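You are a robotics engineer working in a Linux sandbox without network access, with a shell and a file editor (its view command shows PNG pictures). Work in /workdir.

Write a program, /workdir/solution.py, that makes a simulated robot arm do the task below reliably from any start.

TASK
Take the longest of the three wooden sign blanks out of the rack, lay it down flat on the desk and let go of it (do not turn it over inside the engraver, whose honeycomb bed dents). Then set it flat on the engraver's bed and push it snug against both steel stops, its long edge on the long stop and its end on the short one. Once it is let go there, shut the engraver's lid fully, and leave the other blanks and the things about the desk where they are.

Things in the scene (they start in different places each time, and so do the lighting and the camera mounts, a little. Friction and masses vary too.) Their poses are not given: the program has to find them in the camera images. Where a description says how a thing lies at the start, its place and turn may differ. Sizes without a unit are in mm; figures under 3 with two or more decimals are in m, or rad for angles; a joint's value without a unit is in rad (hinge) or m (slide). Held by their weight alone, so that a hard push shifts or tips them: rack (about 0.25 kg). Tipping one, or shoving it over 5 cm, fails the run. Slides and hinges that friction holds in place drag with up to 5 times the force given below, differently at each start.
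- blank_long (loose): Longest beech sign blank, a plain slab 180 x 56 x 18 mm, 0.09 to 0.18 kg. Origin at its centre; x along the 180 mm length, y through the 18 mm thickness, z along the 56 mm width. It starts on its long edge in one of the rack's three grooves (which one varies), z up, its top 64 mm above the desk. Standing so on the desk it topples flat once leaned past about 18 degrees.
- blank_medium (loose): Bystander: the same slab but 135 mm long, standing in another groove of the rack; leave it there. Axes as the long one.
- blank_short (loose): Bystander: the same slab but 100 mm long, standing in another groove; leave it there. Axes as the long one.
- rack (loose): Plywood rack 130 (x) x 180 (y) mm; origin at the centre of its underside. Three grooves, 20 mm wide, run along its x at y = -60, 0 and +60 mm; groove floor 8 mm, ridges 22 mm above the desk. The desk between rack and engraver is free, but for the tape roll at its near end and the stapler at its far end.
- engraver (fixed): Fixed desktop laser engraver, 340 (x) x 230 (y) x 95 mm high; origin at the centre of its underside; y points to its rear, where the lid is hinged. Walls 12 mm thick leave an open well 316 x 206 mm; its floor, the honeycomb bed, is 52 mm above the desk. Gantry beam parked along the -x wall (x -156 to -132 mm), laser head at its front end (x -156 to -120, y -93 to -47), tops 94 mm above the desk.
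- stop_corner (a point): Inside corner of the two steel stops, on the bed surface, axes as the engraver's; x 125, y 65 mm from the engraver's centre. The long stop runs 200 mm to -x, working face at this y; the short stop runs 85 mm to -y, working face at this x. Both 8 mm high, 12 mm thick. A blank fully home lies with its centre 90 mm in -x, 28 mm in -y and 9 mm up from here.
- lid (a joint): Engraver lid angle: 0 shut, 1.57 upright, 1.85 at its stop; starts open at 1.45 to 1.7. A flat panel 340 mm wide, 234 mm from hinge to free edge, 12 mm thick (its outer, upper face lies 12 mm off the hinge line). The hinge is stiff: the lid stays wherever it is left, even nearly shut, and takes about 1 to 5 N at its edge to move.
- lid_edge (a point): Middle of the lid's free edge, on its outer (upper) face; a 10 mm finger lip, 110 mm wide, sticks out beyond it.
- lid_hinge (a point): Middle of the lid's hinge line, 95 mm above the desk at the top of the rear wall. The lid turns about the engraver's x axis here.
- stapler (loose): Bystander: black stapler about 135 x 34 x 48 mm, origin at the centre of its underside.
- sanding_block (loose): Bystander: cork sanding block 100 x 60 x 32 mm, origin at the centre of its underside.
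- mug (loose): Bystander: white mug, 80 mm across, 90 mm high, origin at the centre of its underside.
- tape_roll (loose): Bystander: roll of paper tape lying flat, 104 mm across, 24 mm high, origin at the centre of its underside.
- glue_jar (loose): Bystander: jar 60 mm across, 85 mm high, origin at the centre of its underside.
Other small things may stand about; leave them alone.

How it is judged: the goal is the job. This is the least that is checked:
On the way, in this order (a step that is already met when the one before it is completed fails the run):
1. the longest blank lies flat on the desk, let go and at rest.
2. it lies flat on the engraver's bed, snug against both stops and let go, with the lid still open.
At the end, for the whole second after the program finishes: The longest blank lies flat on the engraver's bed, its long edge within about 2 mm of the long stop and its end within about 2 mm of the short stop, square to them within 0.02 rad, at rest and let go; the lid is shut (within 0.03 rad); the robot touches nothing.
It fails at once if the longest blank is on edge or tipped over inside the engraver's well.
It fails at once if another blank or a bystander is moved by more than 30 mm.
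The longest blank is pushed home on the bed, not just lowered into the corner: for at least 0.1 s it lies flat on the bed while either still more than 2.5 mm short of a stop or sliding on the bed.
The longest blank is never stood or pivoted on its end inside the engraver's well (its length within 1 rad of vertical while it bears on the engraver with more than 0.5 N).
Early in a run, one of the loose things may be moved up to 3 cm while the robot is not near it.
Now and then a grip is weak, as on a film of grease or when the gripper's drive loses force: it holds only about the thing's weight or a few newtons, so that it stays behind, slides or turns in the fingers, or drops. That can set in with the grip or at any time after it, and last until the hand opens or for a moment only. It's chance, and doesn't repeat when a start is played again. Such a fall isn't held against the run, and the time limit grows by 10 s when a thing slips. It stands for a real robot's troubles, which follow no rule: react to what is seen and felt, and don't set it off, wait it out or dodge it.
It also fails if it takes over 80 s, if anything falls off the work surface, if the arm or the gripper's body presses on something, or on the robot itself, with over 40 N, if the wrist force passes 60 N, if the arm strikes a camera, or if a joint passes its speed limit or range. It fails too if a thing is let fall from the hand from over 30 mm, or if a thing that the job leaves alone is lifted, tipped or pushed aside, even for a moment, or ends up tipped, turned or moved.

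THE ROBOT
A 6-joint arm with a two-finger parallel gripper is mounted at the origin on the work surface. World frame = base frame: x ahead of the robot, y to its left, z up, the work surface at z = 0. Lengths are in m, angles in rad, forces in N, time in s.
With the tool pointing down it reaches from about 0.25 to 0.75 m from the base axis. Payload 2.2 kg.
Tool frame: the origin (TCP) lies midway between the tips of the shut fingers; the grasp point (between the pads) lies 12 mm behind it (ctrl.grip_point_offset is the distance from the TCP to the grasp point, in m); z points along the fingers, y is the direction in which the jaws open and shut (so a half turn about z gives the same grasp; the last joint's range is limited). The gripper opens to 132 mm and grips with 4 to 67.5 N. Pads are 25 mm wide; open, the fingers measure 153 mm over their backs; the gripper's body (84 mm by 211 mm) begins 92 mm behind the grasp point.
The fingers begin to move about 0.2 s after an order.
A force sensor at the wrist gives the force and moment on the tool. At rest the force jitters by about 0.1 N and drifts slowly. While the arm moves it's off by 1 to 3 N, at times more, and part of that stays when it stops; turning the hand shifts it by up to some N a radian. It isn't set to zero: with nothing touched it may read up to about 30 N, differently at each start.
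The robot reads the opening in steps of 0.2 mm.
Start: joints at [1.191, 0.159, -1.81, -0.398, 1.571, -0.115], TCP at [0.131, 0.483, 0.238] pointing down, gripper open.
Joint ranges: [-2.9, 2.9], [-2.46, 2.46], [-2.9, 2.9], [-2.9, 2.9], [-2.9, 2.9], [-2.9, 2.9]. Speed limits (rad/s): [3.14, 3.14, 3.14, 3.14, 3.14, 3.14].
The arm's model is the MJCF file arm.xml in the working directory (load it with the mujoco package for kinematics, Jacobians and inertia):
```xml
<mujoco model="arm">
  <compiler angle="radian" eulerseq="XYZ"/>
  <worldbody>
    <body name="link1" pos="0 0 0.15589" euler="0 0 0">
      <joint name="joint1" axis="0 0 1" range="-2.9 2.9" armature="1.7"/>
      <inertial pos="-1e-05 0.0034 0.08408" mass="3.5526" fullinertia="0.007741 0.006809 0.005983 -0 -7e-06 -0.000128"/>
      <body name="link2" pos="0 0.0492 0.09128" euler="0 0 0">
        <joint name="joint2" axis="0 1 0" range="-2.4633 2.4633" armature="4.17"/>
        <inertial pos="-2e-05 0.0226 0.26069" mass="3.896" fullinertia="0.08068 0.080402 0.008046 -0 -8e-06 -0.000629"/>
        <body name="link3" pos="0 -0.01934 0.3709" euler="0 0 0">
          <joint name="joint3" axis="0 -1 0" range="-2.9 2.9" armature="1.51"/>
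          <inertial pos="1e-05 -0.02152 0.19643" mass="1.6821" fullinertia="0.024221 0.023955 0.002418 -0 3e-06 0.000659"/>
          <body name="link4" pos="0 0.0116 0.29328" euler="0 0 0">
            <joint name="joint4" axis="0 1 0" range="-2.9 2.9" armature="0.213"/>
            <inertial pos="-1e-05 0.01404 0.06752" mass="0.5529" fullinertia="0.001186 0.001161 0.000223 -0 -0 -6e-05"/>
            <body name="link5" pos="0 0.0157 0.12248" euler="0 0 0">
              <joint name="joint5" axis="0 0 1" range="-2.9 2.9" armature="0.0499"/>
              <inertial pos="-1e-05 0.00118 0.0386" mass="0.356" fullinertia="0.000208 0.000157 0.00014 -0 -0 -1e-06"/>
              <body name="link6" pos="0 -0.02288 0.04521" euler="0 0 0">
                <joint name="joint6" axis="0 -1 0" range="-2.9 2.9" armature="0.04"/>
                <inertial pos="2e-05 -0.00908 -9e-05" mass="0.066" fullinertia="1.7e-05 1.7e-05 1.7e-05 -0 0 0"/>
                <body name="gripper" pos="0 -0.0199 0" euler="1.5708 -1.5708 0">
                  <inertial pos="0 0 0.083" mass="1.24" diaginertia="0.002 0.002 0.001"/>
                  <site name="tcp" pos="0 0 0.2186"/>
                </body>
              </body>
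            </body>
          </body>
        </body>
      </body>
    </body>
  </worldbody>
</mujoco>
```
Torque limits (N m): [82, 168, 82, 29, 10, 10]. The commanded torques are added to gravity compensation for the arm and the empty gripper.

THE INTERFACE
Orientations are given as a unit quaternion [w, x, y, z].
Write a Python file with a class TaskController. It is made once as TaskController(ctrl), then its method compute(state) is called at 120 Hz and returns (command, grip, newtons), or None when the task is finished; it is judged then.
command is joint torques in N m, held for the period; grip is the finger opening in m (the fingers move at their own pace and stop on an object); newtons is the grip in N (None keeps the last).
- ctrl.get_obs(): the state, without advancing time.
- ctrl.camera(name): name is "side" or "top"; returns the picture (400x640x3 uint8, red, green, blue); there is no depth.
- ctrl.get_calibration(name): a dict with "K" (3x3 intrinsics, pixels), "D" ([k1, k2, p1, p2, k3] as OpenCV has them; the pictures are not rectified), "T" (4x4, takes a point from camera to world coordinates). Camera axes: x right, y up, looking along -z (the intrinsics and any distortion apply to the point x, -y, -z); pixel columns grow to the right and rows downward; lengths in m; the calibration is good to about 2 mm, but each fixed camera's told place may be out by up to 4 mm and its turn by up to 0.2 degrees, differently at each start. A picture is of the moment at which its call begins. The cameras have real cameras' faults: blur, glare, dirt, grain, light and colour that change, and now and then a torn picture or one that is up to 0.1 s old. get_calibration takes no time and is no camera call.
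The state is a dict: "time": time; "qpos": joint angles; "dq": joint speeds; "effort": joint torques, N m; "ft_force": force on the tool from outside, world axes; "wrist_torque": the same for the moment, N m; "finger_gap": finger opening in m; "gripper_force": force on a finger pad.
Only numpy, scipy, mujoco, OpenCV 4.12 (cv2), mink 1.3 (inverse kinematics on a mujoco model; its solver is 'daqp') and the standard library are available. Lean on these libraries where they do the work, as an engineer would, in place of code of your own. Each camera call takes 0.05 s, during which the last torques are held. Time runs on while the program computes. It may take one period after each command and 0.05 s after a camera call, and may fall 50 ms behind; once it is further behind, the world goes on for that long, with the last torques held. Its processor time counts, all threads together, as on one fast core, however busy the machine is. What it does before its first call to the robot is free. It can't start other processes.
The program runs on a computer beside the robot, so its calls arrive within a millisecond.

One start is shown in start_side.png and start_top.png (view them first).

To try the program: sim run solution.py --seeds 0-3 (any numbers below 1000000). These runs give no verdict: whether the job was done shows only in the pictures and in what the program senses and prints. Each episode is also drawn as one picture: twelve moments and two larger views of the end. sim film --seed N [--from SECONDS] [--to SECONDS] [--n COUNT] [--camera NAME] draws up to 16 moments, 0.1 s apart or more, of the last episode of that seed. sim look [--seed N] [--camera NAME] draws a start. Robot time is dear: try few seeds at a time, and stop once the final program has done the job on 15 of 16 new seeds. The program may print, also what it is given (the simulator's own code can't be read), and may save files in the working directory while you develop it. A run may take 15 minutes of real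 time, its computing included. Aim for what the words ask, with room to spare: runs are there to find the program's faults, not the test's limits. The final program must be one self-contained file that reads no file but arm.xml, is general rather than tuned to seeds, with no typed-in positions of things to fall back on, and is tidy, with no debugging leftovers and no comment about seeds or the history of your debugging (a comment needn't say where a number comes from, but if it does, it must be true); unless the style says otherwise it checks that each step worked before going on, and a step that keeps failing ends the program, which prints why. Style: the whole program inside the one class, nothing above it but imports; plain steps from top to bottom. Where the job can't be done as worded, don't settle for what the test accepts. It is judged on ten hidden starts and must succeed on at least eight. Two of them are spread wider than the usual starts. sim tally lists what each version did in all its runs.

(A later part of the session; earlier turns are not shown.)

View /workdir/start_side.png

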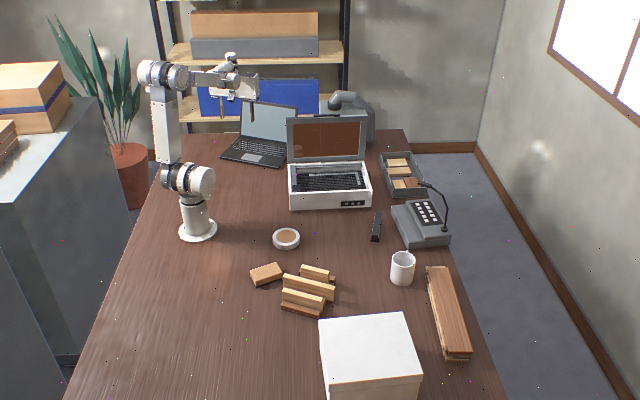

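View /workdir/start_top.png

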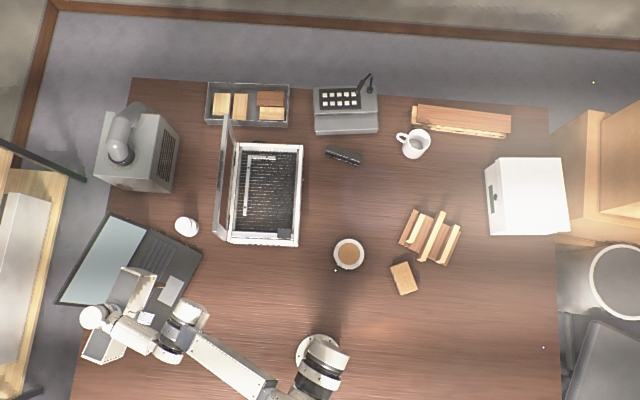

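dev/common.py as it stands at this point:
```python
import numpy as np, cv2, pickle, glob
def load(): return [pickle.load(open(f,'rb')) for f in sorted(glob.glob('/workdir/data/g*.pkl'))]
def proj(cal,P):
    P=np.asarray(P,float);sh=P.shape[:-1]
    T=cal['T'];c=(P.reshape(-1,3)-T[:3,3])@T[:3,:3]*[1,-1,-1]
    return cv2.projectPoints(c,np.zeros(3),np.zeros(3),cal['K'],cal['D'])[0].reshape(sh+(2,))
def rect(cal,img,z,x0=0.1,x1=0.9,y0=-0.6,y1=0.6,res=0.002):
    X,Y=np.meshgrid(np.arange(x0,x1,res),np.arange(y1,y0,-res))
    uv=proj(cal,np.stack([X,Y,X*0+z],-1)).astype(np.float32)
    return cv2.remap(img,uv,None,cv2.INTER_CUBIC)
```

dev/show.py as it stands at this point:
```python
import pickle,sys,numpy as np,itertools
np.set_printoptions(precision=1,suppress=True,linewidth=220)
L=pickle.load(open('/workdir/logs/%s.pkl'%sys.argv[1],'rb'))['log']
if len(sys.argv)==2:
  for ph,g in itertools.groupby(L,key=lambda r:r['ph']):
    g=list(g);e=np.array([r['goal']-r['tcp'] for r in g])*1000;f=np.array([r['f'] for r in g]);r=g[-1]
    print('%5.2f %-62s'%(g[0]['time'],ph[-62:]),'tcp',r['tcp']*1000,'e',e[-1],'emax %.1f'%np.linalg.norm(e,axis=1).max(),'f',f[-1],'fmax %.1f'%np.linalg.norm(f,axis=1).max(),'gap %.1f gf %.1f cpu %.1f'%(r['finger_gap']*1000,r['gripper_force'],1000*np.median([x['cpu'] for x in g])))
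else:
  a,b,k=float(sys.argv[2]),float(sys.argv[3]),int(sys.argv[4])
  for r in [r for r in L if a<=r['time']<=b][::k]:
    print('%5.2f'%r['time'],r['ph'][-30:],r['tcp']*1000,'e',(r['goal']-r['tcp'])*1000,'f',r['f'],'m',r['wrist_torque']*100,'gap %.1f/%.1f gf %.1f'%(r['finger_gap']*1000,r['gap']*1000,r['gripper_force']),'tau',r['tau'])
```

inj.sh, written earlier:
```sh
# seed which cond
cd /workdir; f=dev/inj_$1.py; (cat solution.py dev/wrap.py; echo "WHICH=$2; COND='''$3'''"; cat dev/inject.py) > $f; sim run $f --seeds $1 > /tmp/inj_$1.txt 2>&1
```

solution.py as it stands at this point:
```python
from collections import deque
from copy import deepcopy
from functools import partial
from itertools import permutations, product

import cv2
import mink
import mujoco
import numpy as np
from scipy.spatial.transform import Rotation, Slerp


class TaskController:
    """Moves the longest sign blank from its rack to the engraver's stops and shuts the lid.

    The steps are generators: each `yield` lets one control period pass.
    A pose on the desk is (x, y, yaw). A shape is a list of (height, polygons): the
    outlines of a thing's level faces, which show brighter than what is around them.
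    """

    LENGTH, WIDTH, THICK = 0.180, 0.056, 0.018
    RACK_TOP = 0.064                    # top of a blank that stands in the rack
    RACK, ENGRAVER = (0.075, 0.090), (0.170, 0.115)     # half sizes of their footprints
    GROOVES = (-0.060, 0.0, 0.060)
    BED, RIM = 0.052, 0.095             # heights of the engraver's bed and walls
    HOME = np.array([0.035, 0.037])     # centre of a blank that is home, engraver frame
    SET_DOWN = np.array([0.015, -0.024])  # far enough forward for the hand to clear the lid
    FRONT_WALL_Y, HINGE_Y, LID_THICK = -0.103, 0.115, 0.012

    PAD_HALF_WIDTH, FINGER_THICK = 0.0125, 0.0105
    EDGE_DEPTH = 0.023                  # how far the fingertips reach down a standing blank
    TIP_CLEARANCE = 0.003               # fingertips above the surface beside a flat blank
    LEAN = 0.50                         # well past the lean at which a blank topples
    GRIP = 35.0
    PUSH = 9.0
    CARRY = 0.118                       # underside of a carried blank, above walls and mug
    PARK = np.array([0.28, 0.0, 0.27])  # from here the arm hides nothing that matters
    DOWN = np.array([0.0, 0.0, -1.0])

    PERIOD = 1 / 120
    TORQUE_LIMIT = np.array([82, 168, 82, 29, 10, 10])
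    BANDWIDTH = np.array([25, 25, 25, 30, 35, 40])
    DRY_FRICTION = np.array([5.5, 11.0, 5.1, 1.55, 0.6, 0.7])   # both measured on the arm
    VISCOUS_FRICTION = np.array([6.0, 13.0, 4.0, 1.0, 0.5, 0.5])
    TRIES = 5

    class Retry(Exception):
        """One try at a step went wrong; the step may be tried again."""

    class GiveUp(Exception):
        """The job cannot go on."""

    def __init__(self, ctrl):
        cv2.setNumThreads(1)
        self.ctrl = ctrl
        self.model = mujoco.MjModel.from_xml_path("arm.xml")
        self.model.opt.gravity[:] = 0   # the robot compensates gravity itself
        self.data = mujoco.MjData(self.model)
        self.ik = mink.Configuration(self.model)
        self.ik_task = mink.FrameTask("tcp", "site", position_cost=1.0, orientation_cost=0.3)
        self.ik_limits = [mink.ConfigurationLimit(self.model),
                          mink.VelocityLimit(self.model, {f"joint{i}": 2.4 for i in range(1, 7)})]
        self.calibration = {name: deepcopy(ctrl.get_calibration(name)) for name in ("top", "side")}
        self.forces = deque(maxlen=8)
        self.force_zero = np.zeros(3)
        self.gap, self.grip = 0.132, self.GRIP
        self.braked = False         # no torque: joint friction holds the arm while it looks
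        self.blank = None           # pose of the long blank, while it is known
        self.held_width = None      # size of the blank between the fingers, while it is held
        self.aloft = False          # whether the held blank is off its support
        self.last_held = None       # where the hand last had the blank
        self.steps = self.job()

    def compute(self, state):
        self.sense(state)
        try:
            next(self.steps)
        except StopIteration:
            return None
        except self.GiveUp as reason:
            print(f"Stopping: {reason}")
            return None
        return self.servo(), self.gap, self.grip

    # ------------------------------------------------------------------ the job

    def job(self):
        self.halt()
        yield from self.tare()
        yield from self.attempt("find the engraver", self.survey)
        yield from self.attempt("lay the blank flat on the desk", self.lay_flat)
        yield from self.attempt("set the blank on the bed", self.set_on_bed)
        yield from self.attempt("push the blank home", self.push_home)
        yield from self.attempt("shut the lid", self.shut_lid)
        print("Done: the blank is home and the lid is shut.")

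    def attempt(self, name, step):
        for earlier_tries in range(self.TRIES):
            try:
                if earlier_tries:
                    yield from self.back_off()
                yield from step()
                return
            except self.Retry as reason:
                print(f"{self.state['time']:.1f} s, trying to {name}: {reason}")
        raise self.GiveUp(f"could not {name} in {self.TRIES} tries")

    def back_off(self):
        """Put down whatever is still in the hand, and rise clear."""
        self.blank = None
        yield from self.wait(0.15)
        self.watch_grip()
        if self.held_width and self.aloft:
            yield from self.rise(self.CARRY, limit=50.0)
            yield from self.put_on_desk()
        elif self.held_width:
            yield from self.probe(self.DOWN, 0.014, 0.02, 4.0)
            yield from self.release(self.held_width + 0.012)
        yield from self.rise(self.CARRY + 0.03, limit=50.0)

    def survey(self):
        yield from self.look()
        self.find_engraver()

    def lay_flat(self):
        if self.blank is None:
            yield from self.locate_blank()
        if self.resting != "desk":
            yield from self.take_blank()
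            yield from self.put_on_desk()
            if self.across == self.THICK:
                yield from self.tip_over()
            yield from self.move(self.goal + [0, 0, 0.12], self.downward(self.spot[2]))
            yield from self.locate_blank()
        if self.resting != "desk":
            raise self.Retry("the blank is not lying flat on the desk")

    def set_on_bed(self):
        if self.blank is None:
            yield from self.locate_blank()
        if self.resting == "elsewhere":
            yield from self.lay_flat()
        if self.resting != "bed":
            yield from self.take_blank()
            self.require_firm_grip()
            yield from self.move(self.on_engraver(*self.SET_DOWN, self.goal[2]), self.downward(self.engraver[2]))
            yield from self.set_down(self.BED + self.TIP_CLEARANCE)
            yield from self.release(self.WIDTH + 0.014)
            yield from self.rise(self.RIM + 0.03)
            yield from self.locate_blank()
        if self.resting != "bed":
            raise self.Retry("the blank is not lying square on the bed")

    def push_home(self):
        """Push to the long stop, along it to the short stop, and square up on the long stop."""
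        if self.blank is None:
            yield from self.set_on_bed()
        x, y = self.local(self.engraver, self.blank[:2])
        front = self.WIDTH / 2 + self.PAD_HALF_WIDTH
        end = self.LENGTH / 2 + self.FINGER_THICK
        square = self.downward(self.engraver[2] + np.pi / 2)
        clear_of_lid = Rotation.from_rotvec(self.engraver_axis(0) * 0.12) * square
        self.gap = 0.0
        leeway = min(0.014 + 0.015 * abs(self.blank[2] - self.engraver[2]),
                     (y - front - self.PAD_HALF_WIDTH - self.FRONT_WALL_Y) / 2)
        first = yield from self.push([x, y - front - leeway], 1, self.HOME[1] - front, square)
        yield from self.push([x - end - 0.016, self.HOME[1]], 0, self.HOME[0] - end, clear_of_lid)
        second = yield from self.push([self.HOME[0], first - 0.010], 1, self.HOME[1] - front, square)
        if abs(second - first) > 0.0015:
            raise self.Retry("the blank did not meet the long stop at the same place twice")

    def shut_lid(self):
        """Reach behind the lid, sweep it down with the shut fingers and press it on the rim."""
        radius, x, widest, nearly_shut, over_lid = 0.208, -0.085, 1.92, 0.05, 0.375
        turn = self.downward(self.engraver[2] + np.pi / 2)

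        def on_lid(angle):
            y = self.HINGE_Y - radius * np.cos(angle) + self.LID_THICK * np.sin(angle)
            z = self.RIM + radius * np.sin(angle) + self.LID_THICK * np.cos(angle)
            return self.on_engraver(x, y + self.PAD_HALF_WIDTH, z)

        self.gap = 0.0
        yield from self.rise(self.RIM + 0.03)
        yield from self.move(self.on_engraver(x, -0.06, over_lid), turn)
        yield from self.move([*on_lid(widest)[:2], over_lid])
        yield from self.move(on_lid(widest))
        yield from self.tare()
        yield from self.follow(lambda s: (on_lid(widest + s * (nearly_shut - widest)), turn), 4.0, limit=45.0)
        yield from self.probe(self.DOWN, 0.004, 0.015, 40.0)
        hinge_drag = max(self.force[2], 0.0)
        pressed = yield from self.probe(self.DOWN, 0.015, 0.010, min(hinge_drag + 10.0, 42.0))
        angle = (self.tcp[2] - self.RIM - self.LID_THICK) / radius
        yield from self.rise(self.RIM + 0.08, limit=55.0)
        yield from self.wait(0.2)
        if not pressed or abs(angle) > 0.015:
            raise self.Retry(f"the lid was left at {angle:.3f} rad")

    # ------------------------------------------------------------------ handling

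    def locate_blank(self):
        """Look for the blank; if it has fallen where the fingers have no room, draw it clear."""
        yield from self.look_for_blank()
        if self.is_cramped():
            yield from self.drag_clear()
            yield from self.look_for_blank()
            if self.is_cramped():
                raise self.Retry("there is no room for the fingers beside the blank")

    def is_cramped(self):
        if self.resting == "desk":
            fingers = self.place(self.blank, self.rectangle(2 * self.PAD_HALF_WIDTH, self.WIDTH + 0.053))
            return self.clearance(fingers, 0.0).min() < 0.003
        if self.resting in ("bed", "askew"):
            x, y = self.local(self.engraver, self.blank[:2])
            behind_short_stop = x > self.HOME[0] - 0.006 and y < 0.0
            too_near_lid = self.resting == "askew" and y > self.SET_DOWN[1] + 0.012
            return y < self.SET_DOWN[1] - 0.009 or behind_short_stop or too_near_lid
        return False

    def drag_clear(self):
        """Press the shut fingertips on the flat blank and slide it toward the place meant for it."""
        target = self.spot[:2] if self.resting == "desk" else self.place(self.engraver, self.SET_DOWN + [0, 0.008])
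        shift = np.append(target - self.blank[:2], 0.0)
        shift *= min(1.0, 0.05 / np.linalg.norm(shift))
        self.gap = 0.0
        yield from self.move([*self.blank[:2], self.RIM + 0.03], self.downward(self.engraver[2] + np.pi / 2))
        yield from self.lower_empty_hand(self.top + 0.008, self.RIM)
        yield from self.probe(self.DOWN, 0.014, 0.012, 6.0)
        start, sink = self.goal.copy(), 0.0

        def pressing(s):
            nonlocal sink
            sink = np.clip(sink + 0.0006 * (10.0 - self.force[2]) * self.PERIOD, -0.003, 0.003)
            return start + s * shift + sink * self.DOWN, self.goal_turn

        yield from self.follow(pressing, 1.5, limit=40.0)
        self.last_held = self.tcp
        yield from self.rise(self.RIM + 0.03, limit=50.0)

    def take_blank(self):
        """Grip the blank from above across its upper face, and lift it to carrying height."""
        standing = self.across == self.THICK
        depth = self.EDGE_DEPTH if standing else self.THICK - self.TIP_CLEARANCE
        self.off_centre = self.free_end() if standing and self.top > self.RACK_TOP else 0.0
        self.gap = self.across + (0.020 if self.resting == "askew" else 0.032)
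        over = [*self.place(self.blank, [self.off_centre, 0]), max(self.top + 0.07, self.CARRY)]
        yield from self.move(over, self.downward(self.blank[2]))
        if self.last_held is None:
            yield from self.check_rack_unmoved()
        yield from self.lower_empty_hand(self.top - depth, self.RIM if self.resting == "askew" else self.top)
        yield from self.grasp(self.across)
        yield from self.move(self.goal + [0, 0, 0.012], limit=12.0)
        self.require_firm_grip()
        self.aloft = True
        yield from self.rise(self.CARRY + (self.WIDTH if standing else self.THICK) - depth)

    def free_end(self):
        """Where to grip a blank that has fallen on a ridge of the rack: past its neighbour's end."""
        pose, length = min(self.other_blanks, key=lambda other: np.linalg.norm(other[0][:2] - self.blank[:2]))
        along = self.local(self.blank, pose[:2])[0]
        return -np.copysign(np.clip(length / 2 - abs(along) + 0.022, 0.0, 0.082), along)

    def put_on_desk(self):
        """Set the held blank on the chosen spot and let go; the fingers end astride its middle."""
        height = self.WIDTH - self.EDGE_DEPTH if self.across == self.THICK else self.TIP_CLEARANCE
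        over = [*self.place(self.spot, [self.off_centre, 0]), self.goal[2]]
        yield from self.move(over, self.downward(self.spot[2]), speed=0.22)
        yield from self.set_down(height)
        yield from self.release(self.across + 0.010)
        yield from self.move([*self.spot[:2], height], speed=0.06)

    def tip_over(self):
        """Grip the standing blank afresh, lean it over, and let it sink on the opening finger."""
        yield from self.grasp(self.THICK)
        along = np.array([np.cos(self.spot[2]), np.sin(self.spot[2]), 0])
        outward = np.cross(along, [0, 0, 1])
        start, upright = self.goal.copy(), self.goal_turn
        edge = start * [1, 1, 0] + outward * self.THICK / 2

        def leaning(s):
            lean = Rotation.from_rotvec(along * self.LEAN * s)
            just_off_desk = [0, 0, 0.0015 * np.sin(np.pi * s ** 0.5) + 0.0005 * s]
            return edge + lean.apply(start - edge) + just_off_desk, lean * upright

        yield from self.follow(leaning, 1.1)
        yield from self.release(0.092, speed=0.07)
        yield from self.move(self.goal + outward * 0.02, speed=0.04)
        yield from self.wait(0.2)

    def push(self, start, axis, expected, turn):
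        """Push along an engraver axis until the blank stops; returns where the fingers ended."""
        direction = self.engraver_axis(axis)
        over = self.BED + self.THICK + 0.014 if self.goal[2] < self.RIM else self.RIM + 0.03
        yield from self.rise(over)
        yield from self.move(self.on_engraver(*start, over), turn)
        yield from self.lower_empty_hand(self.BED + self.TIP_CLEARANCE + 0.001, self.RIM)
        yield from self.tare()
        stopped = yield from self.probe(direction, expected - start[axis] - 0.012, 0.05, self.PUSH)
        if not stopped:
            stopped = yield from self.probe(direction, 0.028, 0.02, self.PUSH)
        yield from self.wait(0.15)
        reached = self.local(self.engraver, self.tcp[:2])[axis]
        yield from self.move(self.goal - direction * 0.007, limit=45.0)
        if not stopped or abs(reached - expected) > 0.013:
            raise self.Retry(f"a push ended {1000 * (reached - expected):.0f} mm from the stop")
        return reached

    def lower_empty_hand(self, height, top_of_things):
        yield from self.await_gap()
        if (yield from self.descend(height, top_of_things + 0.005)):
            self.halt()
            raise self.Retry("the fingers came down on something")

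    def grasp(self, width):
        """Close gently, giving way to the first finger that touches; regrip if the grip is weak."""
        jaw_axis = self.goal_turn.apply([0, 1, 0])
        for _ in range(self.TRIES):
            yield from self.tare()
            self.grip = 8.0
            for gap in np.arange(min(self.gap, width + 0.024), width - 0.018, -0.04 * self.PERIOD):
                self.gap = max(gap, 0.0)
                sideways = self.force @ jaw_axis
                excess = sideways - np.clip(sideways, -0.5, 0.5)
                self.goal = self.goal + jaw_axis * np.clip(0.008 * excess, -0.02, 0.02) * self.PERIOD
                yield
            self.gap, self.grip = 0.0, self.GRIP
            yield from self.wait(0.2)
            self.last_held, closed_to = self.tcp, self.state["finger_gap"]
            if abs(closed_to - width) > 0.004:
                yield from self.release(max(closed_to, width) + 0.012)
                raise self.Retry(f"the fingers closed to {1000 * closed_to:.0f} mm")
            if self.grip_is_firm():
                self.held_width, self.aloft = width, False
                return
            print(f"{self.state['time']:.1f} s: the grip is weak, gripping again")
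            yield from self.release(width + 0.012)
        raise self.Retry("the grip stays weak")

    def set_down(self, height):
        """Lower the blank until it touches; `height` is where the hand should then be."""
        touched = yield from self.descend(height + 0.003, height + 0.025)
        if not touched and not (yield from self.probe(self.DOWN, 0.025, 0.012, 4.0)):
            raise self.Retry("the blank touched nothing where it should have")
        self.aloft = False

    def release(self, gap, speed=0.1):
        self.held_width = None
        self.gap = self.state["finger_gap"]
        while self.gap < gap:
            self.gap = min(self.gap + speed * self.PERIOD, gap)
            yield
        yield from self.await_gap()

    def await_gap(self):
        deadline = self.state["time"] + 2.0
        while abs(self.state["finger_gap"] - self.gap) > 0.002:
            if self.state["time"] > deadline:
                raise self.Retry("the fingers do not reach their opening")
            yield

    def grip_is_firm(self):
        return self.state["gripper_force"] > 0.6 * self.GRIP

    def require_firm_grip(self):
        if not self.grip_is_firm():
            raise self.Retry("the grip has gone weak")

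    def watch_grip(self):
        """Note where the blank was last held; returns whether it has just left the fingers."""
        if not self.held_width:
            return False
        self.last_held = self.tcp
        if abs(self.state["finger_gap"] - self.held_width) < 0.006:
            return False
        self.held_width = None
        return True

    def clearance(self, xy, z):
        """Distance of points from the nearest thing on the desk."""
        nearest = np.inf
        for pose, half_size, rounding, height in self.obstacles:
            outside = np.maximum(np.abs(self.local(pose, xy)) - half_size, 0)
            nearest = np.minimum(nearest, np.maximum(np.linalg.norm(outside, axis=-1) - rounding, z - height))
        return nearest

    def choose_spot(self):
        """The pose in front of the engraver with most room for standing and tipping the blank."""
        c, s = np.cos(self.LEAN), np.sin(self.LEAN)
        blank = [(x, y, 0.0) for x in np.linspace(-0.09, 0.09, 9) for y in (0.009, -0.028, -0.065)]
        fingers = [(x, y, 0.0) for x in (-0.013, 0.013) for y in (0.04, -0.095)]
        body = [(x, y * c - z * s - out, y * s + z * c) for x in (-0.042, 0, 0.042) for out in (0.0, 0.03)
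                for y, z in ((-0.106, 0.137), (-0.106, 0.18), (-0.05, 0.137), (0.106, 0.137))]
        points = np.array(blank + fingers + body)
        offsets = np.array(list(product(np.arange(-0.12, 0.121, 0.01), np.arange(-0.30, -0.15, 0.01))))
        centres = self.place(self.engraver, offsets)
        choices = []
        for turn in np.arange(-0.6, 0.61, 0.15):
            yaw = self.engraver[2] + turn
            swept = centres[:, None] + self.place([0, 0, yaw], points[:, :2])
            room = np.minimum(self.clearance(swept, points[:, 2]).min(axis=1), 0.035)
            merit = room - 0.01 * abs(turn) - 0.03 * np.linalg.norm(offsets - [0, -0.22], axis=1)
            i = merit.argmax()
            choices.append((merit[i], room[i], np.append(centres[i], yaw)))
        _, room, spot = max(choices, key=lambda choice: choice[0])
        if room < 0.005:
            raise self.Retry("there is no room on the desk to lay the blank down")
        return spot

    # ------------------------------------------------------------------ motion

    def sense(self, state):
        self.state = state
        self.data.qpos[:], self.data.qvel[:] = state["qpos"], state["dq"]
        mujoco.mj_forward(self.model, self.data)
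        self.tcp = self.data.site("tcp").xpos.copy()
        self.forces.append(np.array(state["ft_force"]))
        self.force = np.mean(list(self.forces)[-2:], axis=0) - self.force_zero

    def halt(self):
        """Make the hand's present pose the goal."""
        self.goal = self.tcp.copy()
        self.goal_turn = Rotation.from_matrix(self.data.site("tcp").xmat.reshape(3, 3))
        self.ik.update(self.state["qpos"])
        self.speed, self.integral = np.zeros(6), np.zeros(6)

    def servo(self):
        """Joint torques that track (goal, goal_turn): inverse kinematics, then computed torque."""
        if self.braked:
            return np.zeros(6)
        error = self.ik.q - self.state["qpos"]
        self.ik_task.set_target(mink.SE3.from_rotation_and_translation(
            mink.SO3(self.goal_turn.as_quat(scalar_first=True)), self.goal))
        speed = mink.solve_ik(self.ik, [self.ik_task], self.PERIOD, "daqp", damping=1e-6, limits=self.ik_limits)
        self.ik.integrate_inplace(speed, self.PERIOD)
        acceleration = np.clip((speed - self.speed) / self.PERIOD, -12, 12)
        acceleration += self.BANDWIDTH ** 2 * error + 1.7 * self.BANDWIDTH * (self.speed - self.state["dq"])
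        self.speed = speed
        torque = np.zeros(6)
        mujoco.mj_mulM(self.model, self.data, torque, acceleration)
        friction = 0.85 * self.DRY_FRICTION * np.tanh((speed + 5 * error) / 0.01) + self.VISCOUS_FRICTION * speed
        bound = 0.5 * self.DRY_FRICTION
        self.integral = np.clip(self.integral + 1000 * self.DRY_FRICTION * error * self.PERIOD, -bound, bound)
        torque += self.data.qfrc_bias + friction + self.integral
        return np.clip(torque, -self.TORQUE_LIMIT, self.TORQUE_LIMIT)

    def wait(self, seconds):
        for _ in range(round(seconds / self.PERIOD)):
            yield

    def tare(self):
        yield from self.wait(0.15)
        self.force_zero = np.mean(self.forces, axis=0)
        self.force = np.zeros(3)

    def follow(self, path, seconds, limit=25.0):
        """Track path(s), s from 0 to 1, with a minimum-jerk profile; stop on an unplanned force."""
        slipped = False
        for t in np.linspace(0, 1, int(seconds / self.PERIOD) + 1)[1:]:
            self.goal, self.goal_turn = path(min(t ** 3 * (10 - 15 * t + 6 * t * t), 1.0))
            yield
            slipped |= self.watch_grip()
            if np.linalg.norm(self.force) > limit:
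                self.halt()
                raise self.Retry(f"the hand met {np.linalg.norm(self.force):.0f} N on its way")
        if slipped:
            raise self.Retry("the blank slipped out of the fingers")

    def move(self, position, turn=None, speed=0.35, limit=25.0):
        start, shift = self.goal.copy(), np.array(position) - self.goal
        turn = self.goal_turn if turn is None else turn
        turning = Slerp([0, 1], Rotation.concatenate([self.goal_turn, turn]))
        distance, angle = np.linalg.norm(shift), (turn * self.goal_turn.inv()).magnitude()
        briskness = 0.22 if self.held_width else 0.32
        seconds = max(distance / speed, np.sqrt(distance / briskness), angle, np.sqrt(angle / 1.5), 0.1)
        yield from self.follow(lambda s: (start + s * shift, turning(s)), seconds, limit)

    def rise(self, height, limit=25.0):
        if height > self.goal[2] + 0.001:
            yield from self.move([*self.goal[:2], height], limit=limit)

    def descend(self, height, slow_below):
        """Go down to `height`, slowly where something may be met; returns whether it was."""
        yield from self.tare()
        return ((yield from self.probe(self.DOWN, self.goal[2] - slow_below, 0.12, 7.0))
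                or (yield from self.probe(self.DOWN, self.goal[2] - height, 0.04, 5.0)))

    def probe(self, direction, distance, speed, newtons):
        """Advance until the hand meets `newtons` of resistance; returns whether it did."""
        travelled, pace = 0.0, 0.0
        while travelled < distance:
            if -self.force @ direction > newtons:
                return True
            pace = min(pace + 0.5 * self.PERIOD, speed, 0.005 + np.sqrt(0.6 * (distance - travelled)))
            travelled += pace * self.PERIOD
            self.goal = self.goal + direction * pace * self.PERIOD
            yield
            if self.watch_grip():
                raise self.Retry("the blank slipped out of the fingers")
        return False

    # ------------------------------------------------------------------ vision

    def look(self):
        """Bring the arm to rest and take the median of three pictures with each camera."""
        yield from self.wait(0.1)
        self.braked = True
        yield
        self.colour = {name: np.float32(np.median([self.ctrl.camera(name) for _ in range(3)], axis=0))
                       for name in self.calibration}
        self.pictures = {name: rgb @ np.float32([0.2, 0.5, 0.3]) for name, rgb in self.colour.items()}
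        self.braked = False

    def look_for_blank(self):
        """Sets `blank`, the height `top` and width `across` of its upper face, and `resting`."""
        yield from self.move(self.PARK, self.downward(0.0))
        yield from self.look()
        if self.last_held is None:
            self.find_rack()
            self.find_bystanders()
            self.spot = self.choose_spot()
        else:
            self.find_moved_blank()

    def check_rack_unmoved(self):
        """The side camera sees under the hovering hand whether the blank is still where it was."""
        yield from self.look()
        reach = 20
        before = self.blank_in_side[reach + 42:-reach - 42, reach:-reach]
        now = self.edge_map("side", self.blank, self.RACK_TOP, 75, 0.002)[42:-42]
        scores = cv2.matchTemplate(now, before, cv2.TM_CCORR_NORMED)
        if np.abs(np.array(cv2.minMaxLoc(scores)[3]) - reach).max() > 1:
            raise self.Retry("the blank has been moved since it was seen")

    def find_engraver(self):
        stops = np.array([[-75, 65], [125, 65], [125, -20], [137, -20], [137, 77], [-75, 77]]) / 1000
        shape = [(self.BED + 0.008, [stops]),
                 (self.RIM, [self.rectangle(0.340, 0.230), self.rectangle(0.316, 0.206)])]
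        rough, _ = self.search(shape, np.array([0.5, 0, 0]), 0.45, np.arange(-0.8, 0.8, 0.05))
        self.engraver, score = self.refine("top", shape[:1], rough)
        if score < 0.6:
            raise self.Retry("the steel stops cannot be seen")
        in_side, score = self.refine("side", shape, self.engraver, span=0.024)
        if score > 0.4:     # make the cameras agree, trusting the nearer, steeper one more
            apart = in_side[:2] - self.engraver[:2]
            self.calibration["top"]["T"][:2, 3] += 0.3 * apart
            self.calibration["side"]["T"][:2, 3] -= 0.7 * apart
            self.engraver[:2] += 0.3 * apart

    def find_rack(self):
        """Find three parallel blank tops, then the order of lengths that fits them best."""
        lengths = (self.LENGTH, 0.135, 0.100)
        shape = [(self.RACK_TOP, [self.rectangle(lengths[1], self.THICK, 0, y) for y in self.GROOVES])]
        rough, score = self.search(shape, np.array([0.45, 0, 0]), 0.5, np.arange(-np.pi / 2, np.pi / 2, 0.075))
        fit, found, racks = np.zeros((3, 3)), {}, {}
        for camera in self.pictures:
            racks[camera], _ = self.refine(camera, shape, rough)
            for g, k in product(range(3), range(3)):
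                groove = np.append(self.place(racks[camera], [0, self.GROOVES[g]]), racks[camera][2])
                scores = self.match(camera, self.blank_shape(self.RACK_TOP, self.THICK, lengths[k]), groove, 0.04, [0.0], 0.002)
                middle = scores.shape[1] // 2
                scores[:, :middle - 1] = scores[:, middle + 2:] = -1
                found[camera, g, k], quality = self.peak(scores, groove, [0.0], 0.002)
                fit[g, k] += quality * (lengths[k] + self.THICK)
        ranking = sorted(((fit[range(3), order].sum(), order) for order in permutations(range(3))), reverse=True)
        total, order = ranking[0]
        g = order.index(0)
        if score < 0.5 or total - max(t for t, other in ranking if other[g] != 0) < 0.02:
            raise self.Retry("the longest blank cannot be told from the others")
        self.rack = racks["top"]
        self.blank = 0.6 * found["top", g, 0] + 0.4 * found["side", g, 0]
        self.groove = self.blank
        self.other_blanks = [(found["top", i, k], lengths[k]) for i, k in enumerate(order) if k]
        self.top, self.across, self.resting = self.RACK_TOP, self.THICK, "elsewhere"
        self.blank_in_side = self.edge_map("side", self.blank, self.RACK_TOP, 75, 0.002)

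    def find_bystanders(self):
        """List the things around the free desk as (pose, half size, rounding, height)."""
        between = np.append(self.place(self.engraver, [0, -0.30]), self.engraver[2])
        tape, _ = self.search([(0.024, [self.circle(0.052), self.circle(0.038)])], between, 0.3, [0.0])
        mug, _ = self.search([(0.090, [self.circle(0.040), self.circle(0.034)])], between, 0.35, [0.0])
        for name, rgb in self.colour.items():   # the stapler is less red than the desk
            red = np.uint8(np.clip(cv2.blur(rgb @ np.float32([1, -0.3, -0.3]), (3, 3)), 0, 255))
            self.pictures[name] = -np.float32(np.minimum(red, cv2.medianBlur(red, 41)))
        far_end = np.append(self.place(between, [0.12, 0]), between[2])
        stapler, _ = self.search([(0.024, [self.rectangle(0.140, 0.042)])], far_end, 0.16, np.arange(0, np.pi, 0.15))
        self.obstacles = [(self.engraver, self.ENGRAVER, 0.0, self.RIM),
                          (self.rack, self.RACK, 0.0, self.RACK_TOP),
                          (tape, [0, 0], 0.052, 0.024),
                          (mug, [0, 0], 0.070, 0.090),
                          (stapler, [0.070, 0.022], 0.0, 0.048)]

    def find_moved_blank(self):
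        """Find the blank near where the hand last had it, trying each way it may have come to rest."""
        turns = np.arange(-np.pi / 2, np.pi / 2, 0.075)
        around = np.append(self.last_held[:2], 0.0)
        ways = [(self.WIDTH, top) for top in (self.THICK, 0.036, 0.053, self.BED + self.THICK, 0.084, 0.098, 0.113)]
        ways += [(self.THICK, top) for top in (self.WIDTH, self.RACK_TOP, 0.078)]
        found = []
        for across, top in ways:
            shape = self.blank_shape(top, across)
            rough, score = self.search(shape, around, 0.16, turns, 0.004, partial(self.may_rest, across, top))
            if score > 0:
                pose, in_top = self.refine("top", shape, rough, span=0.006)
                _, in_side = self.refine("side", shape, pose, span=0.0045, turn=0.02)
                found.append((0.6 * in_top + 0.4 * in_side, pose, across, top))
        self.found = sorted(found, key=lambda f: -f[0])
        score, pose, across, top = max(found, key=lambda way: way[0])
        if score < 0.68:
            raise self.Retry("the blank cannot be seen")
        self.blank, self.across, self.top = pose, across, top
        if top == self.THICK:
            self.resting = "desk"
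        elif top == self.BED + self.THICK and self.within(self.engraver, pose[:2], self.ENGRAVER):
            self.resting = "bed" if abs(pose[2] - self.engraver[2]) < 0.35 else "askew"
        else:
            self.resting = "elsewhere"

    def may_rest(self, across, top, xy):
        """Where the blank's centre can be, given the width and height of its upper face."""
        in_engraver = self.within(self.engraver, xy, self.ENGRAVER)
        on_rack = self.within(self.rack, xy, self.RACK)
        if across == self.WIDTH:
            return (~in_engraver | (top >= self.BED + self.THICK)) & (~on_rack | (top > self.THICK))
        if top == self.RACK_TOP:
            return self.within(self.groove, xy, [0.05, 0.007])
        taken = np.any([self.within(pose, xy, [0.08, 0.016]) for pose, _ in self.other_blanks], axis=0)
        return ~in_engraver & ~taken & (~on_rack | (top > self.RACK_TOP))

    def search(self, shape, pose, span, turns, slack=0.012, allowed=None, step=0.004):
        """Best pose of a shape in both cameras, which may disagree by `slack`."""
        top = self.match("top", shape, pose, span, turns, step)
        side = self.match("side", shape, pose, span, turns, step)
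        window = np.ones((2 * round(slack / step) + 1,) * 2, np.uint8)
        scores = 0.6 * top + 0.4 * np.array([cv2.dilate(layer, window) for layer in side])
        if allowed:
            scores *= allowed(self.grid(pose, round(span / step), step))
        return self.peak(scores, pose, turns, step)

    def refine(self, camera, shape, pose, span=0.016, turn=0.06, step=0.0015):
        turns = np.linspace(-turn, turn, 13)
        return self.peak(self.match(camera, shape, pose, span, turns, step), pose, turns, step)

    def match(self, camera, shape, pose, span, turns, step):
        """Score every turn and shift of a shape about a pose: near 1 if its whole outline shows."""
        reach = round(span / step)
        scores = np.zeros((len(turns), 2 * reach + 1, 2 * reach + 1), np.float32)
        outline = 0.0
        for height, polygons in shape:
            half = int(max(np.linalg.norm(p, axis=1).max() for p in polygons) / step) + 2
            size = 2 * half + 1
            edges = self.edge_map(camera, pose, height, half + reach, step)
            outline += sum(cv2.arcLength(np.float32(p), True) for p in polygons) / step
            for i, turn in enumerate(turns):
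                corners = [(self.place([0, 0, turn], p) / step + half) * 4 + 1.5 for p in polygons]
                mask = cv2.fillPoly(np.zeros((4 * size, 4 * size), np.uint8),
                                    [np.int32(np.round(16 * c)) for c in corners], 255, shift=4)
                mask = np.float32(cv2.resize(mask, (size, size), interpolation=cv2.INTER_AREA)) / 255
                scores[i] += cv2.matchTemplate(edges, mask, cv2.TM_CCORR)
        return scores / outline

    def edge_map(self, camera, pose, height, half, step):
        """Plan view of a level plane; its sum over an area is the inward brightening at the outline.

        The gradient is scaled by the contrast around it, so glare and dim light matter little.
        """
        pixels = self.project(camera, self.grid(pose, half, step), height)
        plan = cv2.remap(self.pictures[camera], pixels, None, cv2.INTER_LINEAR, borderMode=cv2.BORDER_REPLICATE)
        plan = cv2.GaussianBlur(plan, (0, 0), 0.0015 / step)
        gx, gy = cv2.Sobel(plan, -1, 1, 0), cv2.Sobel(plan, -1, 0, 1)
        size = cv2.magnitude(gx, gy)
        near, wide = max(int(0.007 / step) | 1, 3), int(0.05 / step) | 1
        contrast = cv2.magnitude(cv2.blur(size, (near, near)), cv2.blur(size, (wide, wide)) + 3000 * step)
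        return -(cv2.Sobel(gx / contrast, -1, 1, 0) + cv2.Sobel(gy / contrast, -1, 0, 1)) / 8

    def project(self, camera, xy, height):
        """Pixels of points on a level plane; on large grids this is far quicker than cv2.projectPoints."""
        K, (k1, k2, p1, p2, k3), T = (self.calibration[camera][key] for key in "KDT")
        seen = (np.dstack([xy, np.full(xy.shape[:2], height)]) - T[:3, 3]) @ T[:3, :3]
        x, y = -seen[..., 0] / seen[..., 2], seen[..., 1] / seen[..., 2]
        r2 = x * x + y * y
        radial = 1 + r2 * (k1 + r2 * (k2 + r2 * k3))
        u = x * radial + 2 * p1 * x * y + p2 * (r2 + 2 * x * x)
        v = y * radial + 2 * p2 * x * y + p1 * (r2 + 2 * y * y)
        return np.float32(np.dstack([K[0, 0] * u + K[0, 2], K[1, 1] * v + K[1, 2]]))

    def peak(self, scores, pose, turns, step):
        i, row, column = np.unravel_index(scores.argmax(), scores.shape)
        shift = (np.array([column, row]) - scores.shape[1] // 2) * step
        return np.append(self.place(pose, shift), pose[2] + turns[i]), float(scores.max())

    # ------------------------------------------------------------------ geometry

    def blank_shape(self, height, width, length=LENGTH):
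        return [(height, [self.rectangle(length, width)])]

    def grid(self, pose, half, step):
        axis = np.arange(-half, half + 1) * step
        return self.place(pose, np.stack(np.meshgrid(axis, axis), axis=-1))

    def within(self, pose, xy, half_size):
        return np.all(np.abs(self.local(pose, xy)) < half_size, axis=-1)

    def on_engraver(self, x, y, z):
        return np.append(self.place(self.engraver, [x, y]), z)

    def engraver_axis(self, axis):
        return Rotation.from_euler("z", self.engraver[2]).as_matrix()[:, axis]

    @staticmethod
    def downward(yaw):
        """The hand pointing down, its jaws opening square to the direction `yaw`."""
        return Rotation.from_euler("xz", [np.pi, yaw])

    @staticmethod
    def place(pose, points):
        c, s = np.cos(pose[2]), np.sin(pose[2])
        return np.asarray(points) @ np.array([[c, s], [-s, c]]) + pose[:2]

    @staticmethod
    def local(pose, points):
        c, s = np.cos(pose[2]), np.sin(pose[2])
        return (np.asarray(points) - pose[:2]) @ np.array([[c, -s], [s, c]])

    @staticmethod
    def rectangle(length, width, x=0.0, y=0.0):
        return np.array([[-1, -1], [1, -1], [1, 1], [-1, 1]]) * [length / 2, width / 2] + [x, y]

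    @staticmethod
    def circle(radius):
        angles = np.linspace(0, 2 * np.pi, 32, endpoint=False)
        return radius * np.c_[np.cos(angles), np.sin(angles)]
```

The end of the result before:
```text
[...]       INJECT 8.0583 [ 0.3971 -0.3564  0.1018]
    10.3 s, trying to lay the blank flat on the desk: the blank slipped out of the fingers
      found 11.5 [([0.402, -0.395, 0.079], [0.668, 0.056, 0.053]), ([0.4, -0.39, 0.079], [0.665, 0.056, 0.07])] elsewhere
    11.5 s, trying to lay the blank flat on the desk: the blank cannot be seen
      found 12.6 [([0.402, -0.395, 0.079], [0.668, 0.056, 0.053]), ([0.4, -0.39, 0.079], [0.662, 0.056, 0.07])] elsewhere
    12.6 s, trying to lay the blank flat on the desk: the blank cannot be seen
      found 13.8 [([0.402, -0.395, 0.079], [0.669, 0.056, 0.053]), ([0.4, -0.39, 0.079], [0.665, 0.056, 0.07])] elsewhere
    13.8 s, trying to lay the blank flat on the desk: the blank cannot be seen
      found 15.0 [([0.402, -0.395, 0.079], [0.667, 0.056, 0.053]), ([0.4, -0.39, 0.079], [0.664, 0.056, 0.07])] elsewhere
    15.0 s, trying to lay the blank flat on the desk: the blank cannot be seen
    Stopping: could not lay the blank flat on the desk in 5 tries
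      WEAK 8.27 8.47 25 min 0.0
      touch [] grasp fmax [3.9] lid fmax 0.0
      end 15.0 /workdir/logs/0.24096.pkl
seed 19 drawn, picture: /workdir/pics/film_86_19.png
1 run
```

```bash
cd /workdir; python3 - <<'E'
import sys,pickle;sys.path.insert(0,'dev')
from common import *
o=[]
d=pickle.load(open('logs/0.24096.pkl','rb'))
for i in (1,3):
    l=d['looks'][i]
    o.append(np.vstack([rect(d['cal'][c],l[2][c],0.064,0.25,0.55,-0.54,-0.24,0.0006)[...,::-1] for c in('top','side')]))
cv2.imwrite('/tmp/a.png',np.hstack(o))
E
python3 dev/show.py 0.22899 | grep drag | cut -c1-6,20-190
```

View /tmp/a.png

```text
27.70 t_on_bed/locate_blank/drag_clear/move/follow      tcp [534.9  64.3 125.1] e [ 0.3  0.2 -0.1] emax 3.2 f [-0.7 -0.5 -0.4] fmax 4.2 gap 0.5 gf 0.0 cpu 0.0
29.95 ank/drag_clear/lower_empty_hand/descend/tare/wait tcp [534.9  64.3 125.1] e [ 0.2  0.1 -0.1] emax 0.3 f [-0.3 -0.5 -0.1] fmax 0.8 gap 0.5 gf 0.0 cpu 0.0
30.10 e_blank/drag_clear/lower_empty_hand/descend/probe tcp [535.3  64.2  26. ] e [-0.1  0.2  0. ] emax 1.5 f [-0.1  0.2 -0.5] fmax 1.9 gap 0.5 gf 0.0 cpu 0.0
32.48 t_on_bed/locate_blank/drag_clear/probe            tcp [535.4  64.3  18.1] e [-0.2  0.1 -0.2] emax 0.6 f [0.1 0.5 0. ] fmax 1.6 gap 0.5 gf 0.0 cpu 0.0
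33.16 t_on_bed/locate_blank/drag_clear/follow           tcp [564.5  40.   18. ] e [ 0.1 -0.5 -0.3] emax 1.8 f [-4.7  2.1  8.3] fmax 16.5 gap 0.5 gf 4.0 cpu 0.0
34.66 t_on_bed/locate_blank/drag_clear/rise/move/follow tcp [564.6  39.9 125. ] e [ 0.  -0.4  0. ] emax 4.0 f [ 0.5 -0.1  0.9] fmax 9.8 gap 0.5 gf 0.0 cpu 0.0
```

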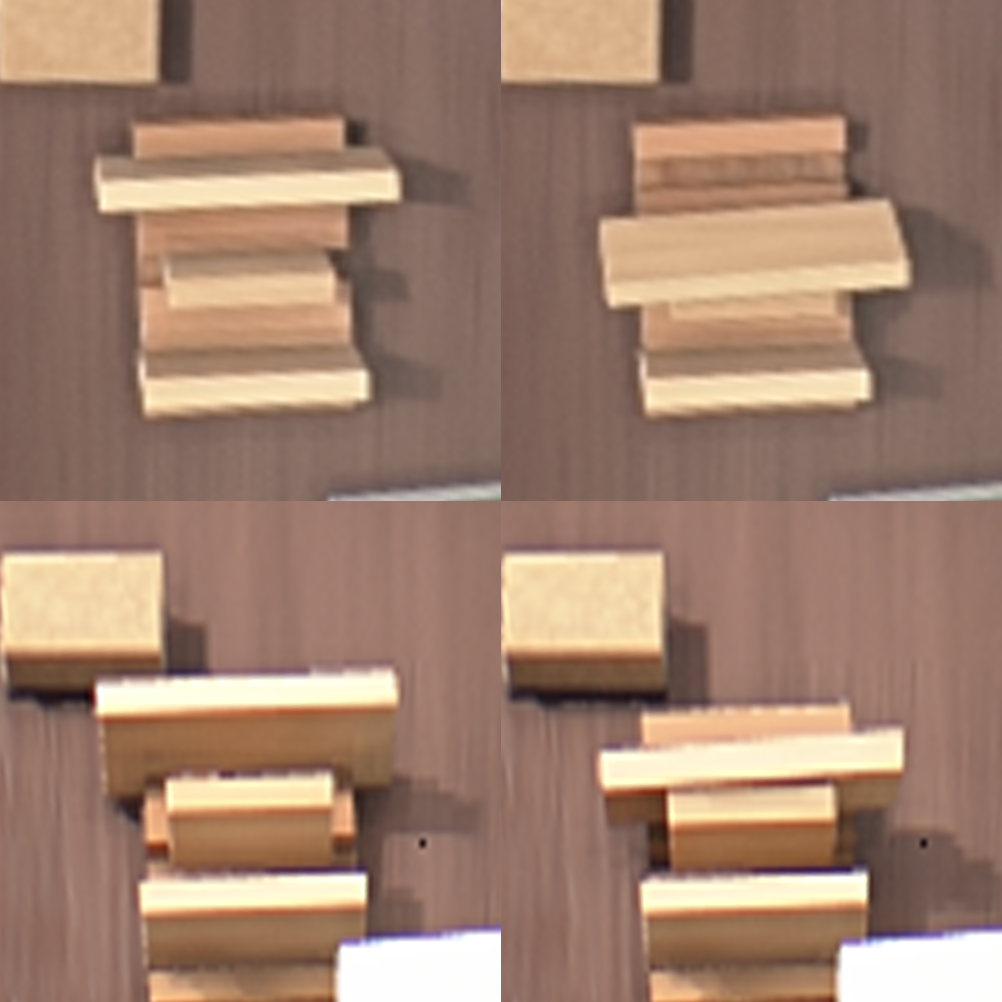

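```bash
cd /workdir; python3 - <<'E'
s=open('solution.py').read()
def rep(a,b):
    global s
    assert s.count(a)==1,a
    s=s.replace(a,b)
rep('''        taken = np.any([self.within(pose, xy, [0.08, 0.016]) for pose, _ in self.other_blanks], axis=0)
''','')
rep("~in_engraver & ~taken &","~in_engraver &")
rep('''        depth = self.EDGE_DEPTH if standing else self.THICK - self.TIP_CLEARANCE
        self.off_centre = self.free_end() if standing and self.top > self.RACK_TOP else 0.0
        self.gap = self.across + (0.020 if self.resting == "askew" else 0.032)
''','''        depth = self.EDGE_DEPTH if standing else self.THICK - self.TIP_CLEARANCE
        self.off_centre, play = 0.0, 0.020 if self.resting == "askew" else 0.032
        if standing and self.top > self.RACK_TOP:       # fallen on a ridge of the rack, perhaps leaning
            self.off_centre, play, depth = self.free_end(), 0.046, 0.018
        self.gap = self.across + play
''')
rep('''"""Where to grip a blank that has fallen on a ridge of the rack: past its neighbour's end."""''','''"""The place along the blank that lies past the end of its nearest neighbour."""''')
rep("min(self.gap, width + 0.024)","min(self.gap, width + 0.024 + 0.3 * abs(self.off_centre))")
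rep("width + 0.024 + 0.3 * abs(self.off_centre))","width + 0.024)")
rep("np.arange(min(self.gap, width + 0.024), width","np.arange(self.gap, width")
open('solution.py','w').write(s)
E
bash dev/inj.sh 19 0.018 "z>0.10"; bash dev/inj.sh 20 0.018 "z>0.08"; bash dev/inj.sh 21 0.018 "z>0.06";  cat /tmp/inj_19.txt /tmp/inj_2[01].txt
```

```text
seed 19: ran (30.27 s, 1.52 s of it while the program computed)
  peaks (forces smoothed over 0.04 s; joint_speed as a share of its limit): {'wrist_N': 7.97, 'joint_speed': 0.71}
  printed:
      spot [ 0.5152  0.0543 -0.12  ] blank [ 0.3975 -0.3542  0.0402] eng [ 0.528   0.2442 -0.12  ]
      INJECT 8.25 [ 0.3971 -0.3567  0.1018]
    10.5 s, trying to lay the blank flat on the desk: the blank slipped out of the fingers
      found 11.7 [([0.398, -0.354, 0.034], [1.11, 0.018, 0.064]), ([0.256, -0.267, 0.014], [0.631, 0.056, 0.036])] elsewhere
      found 28.1 [([0.509, 0.022, -0.116], [1.173, 0.056, 0.018]), ([0.502, 0.022, -0.116], [0.805, 0.056, 0.053])] desk
    Done: the blank is home and the lid is shut.
      WEAK 8.46 24.45 58 min 0.0
      touch [33.0] grasp fmax [3.8, 3.7, 1.1] lid fmax 0.0
      end 28.9 /workdir/logs/0.24096.pkl
seed 19 drawn, picture: /workdir/pics/film_87_19.png
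1 run
seed 20: ran (22.7 s, 1.47 s of it while the program computed)
  peaks (forces smoothed over 0.04 s; joint_speed as a share of its limit): {'wrist_N': 12.94, 'joint_speed': 0.71}
  printed:
      spot [0.569  0.0219 0.    ] blank [ 0.4648 -0.2852 -0.1218] eng [0.519  0.2118 0.    ]
      INJECT 8.1167 [ 0.465  -0.2826  0.0819]
    10.0 s, trying to lay the blank flat on the desk: the blank slipped out of the fingers
      found 11.2 [([0.481, -0.204, -0.176], [1.146, 0.056, 0.018]), ([0.477, -0.201, -0.176], [0.831, 0.056, 0.036])] desk
      found 20.5 [([0.497, -0.162, -0.146], [1.131, 0.056, 0.018]), ([0.494, -0.159, -0.146], [0.778, 0.056, 0.036])] desk
    Done: the blank is home and the lid is shut.
      WEAK 8.32 8.53 25 min 0.0
      touch [] grasp fmax [4.3] lid fmax 0.0
      end 21.3 /workdir/logs/0.24086.pkl
seed 20 drawn, picture: /workdir/pics/film_88_20.png
1 run
seed 21: ran (27.29 s, 1.45 s of it while the program computed)
  peaks (forces smoothed over 0.04 s; joint_speed as a share of its limit): {'wrist_N': 7.86, 'joint_speed': 0.78}
  printed:
      spot [ 0.5292  0.0383 -0.56  ] blank [ 0.3954 -0.2246  0.1342] eng [ 0.5501  0.2272 -0.11  ]
      INJECT 7.8917 [ 0.395  -0.2262  0.0601]
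    8.4 s, trying to lay the blank flat on the desk: the blank slipped out of the fingers
      found 9.6 [([0.396, -0.227, 0.144], [1.057, 0.018, 0.064]), ([0.269, -0.303, -0.156], [0.618, 0.056, 0.036])] elsewhere
      found 25.1 [([0.51, 0.01, -0.566], [1.113, 0.056, 0.018]), ([0.505, 0.009, -0.556], [0.752, 0.056, 0.036])] desk
    Done: the blank is home and the lid is shut.
      WEAK 8.1 8.3 25 min 0.0
      touch [32.9] grasp fmax [4.4, 0.8, 1.2] lid fmax 0.0
      end 25.9 /workdir/logs/0.23821.pkl
seed 21 drawn, picture: /workdir/pics/film_89_21.png
1 run
```

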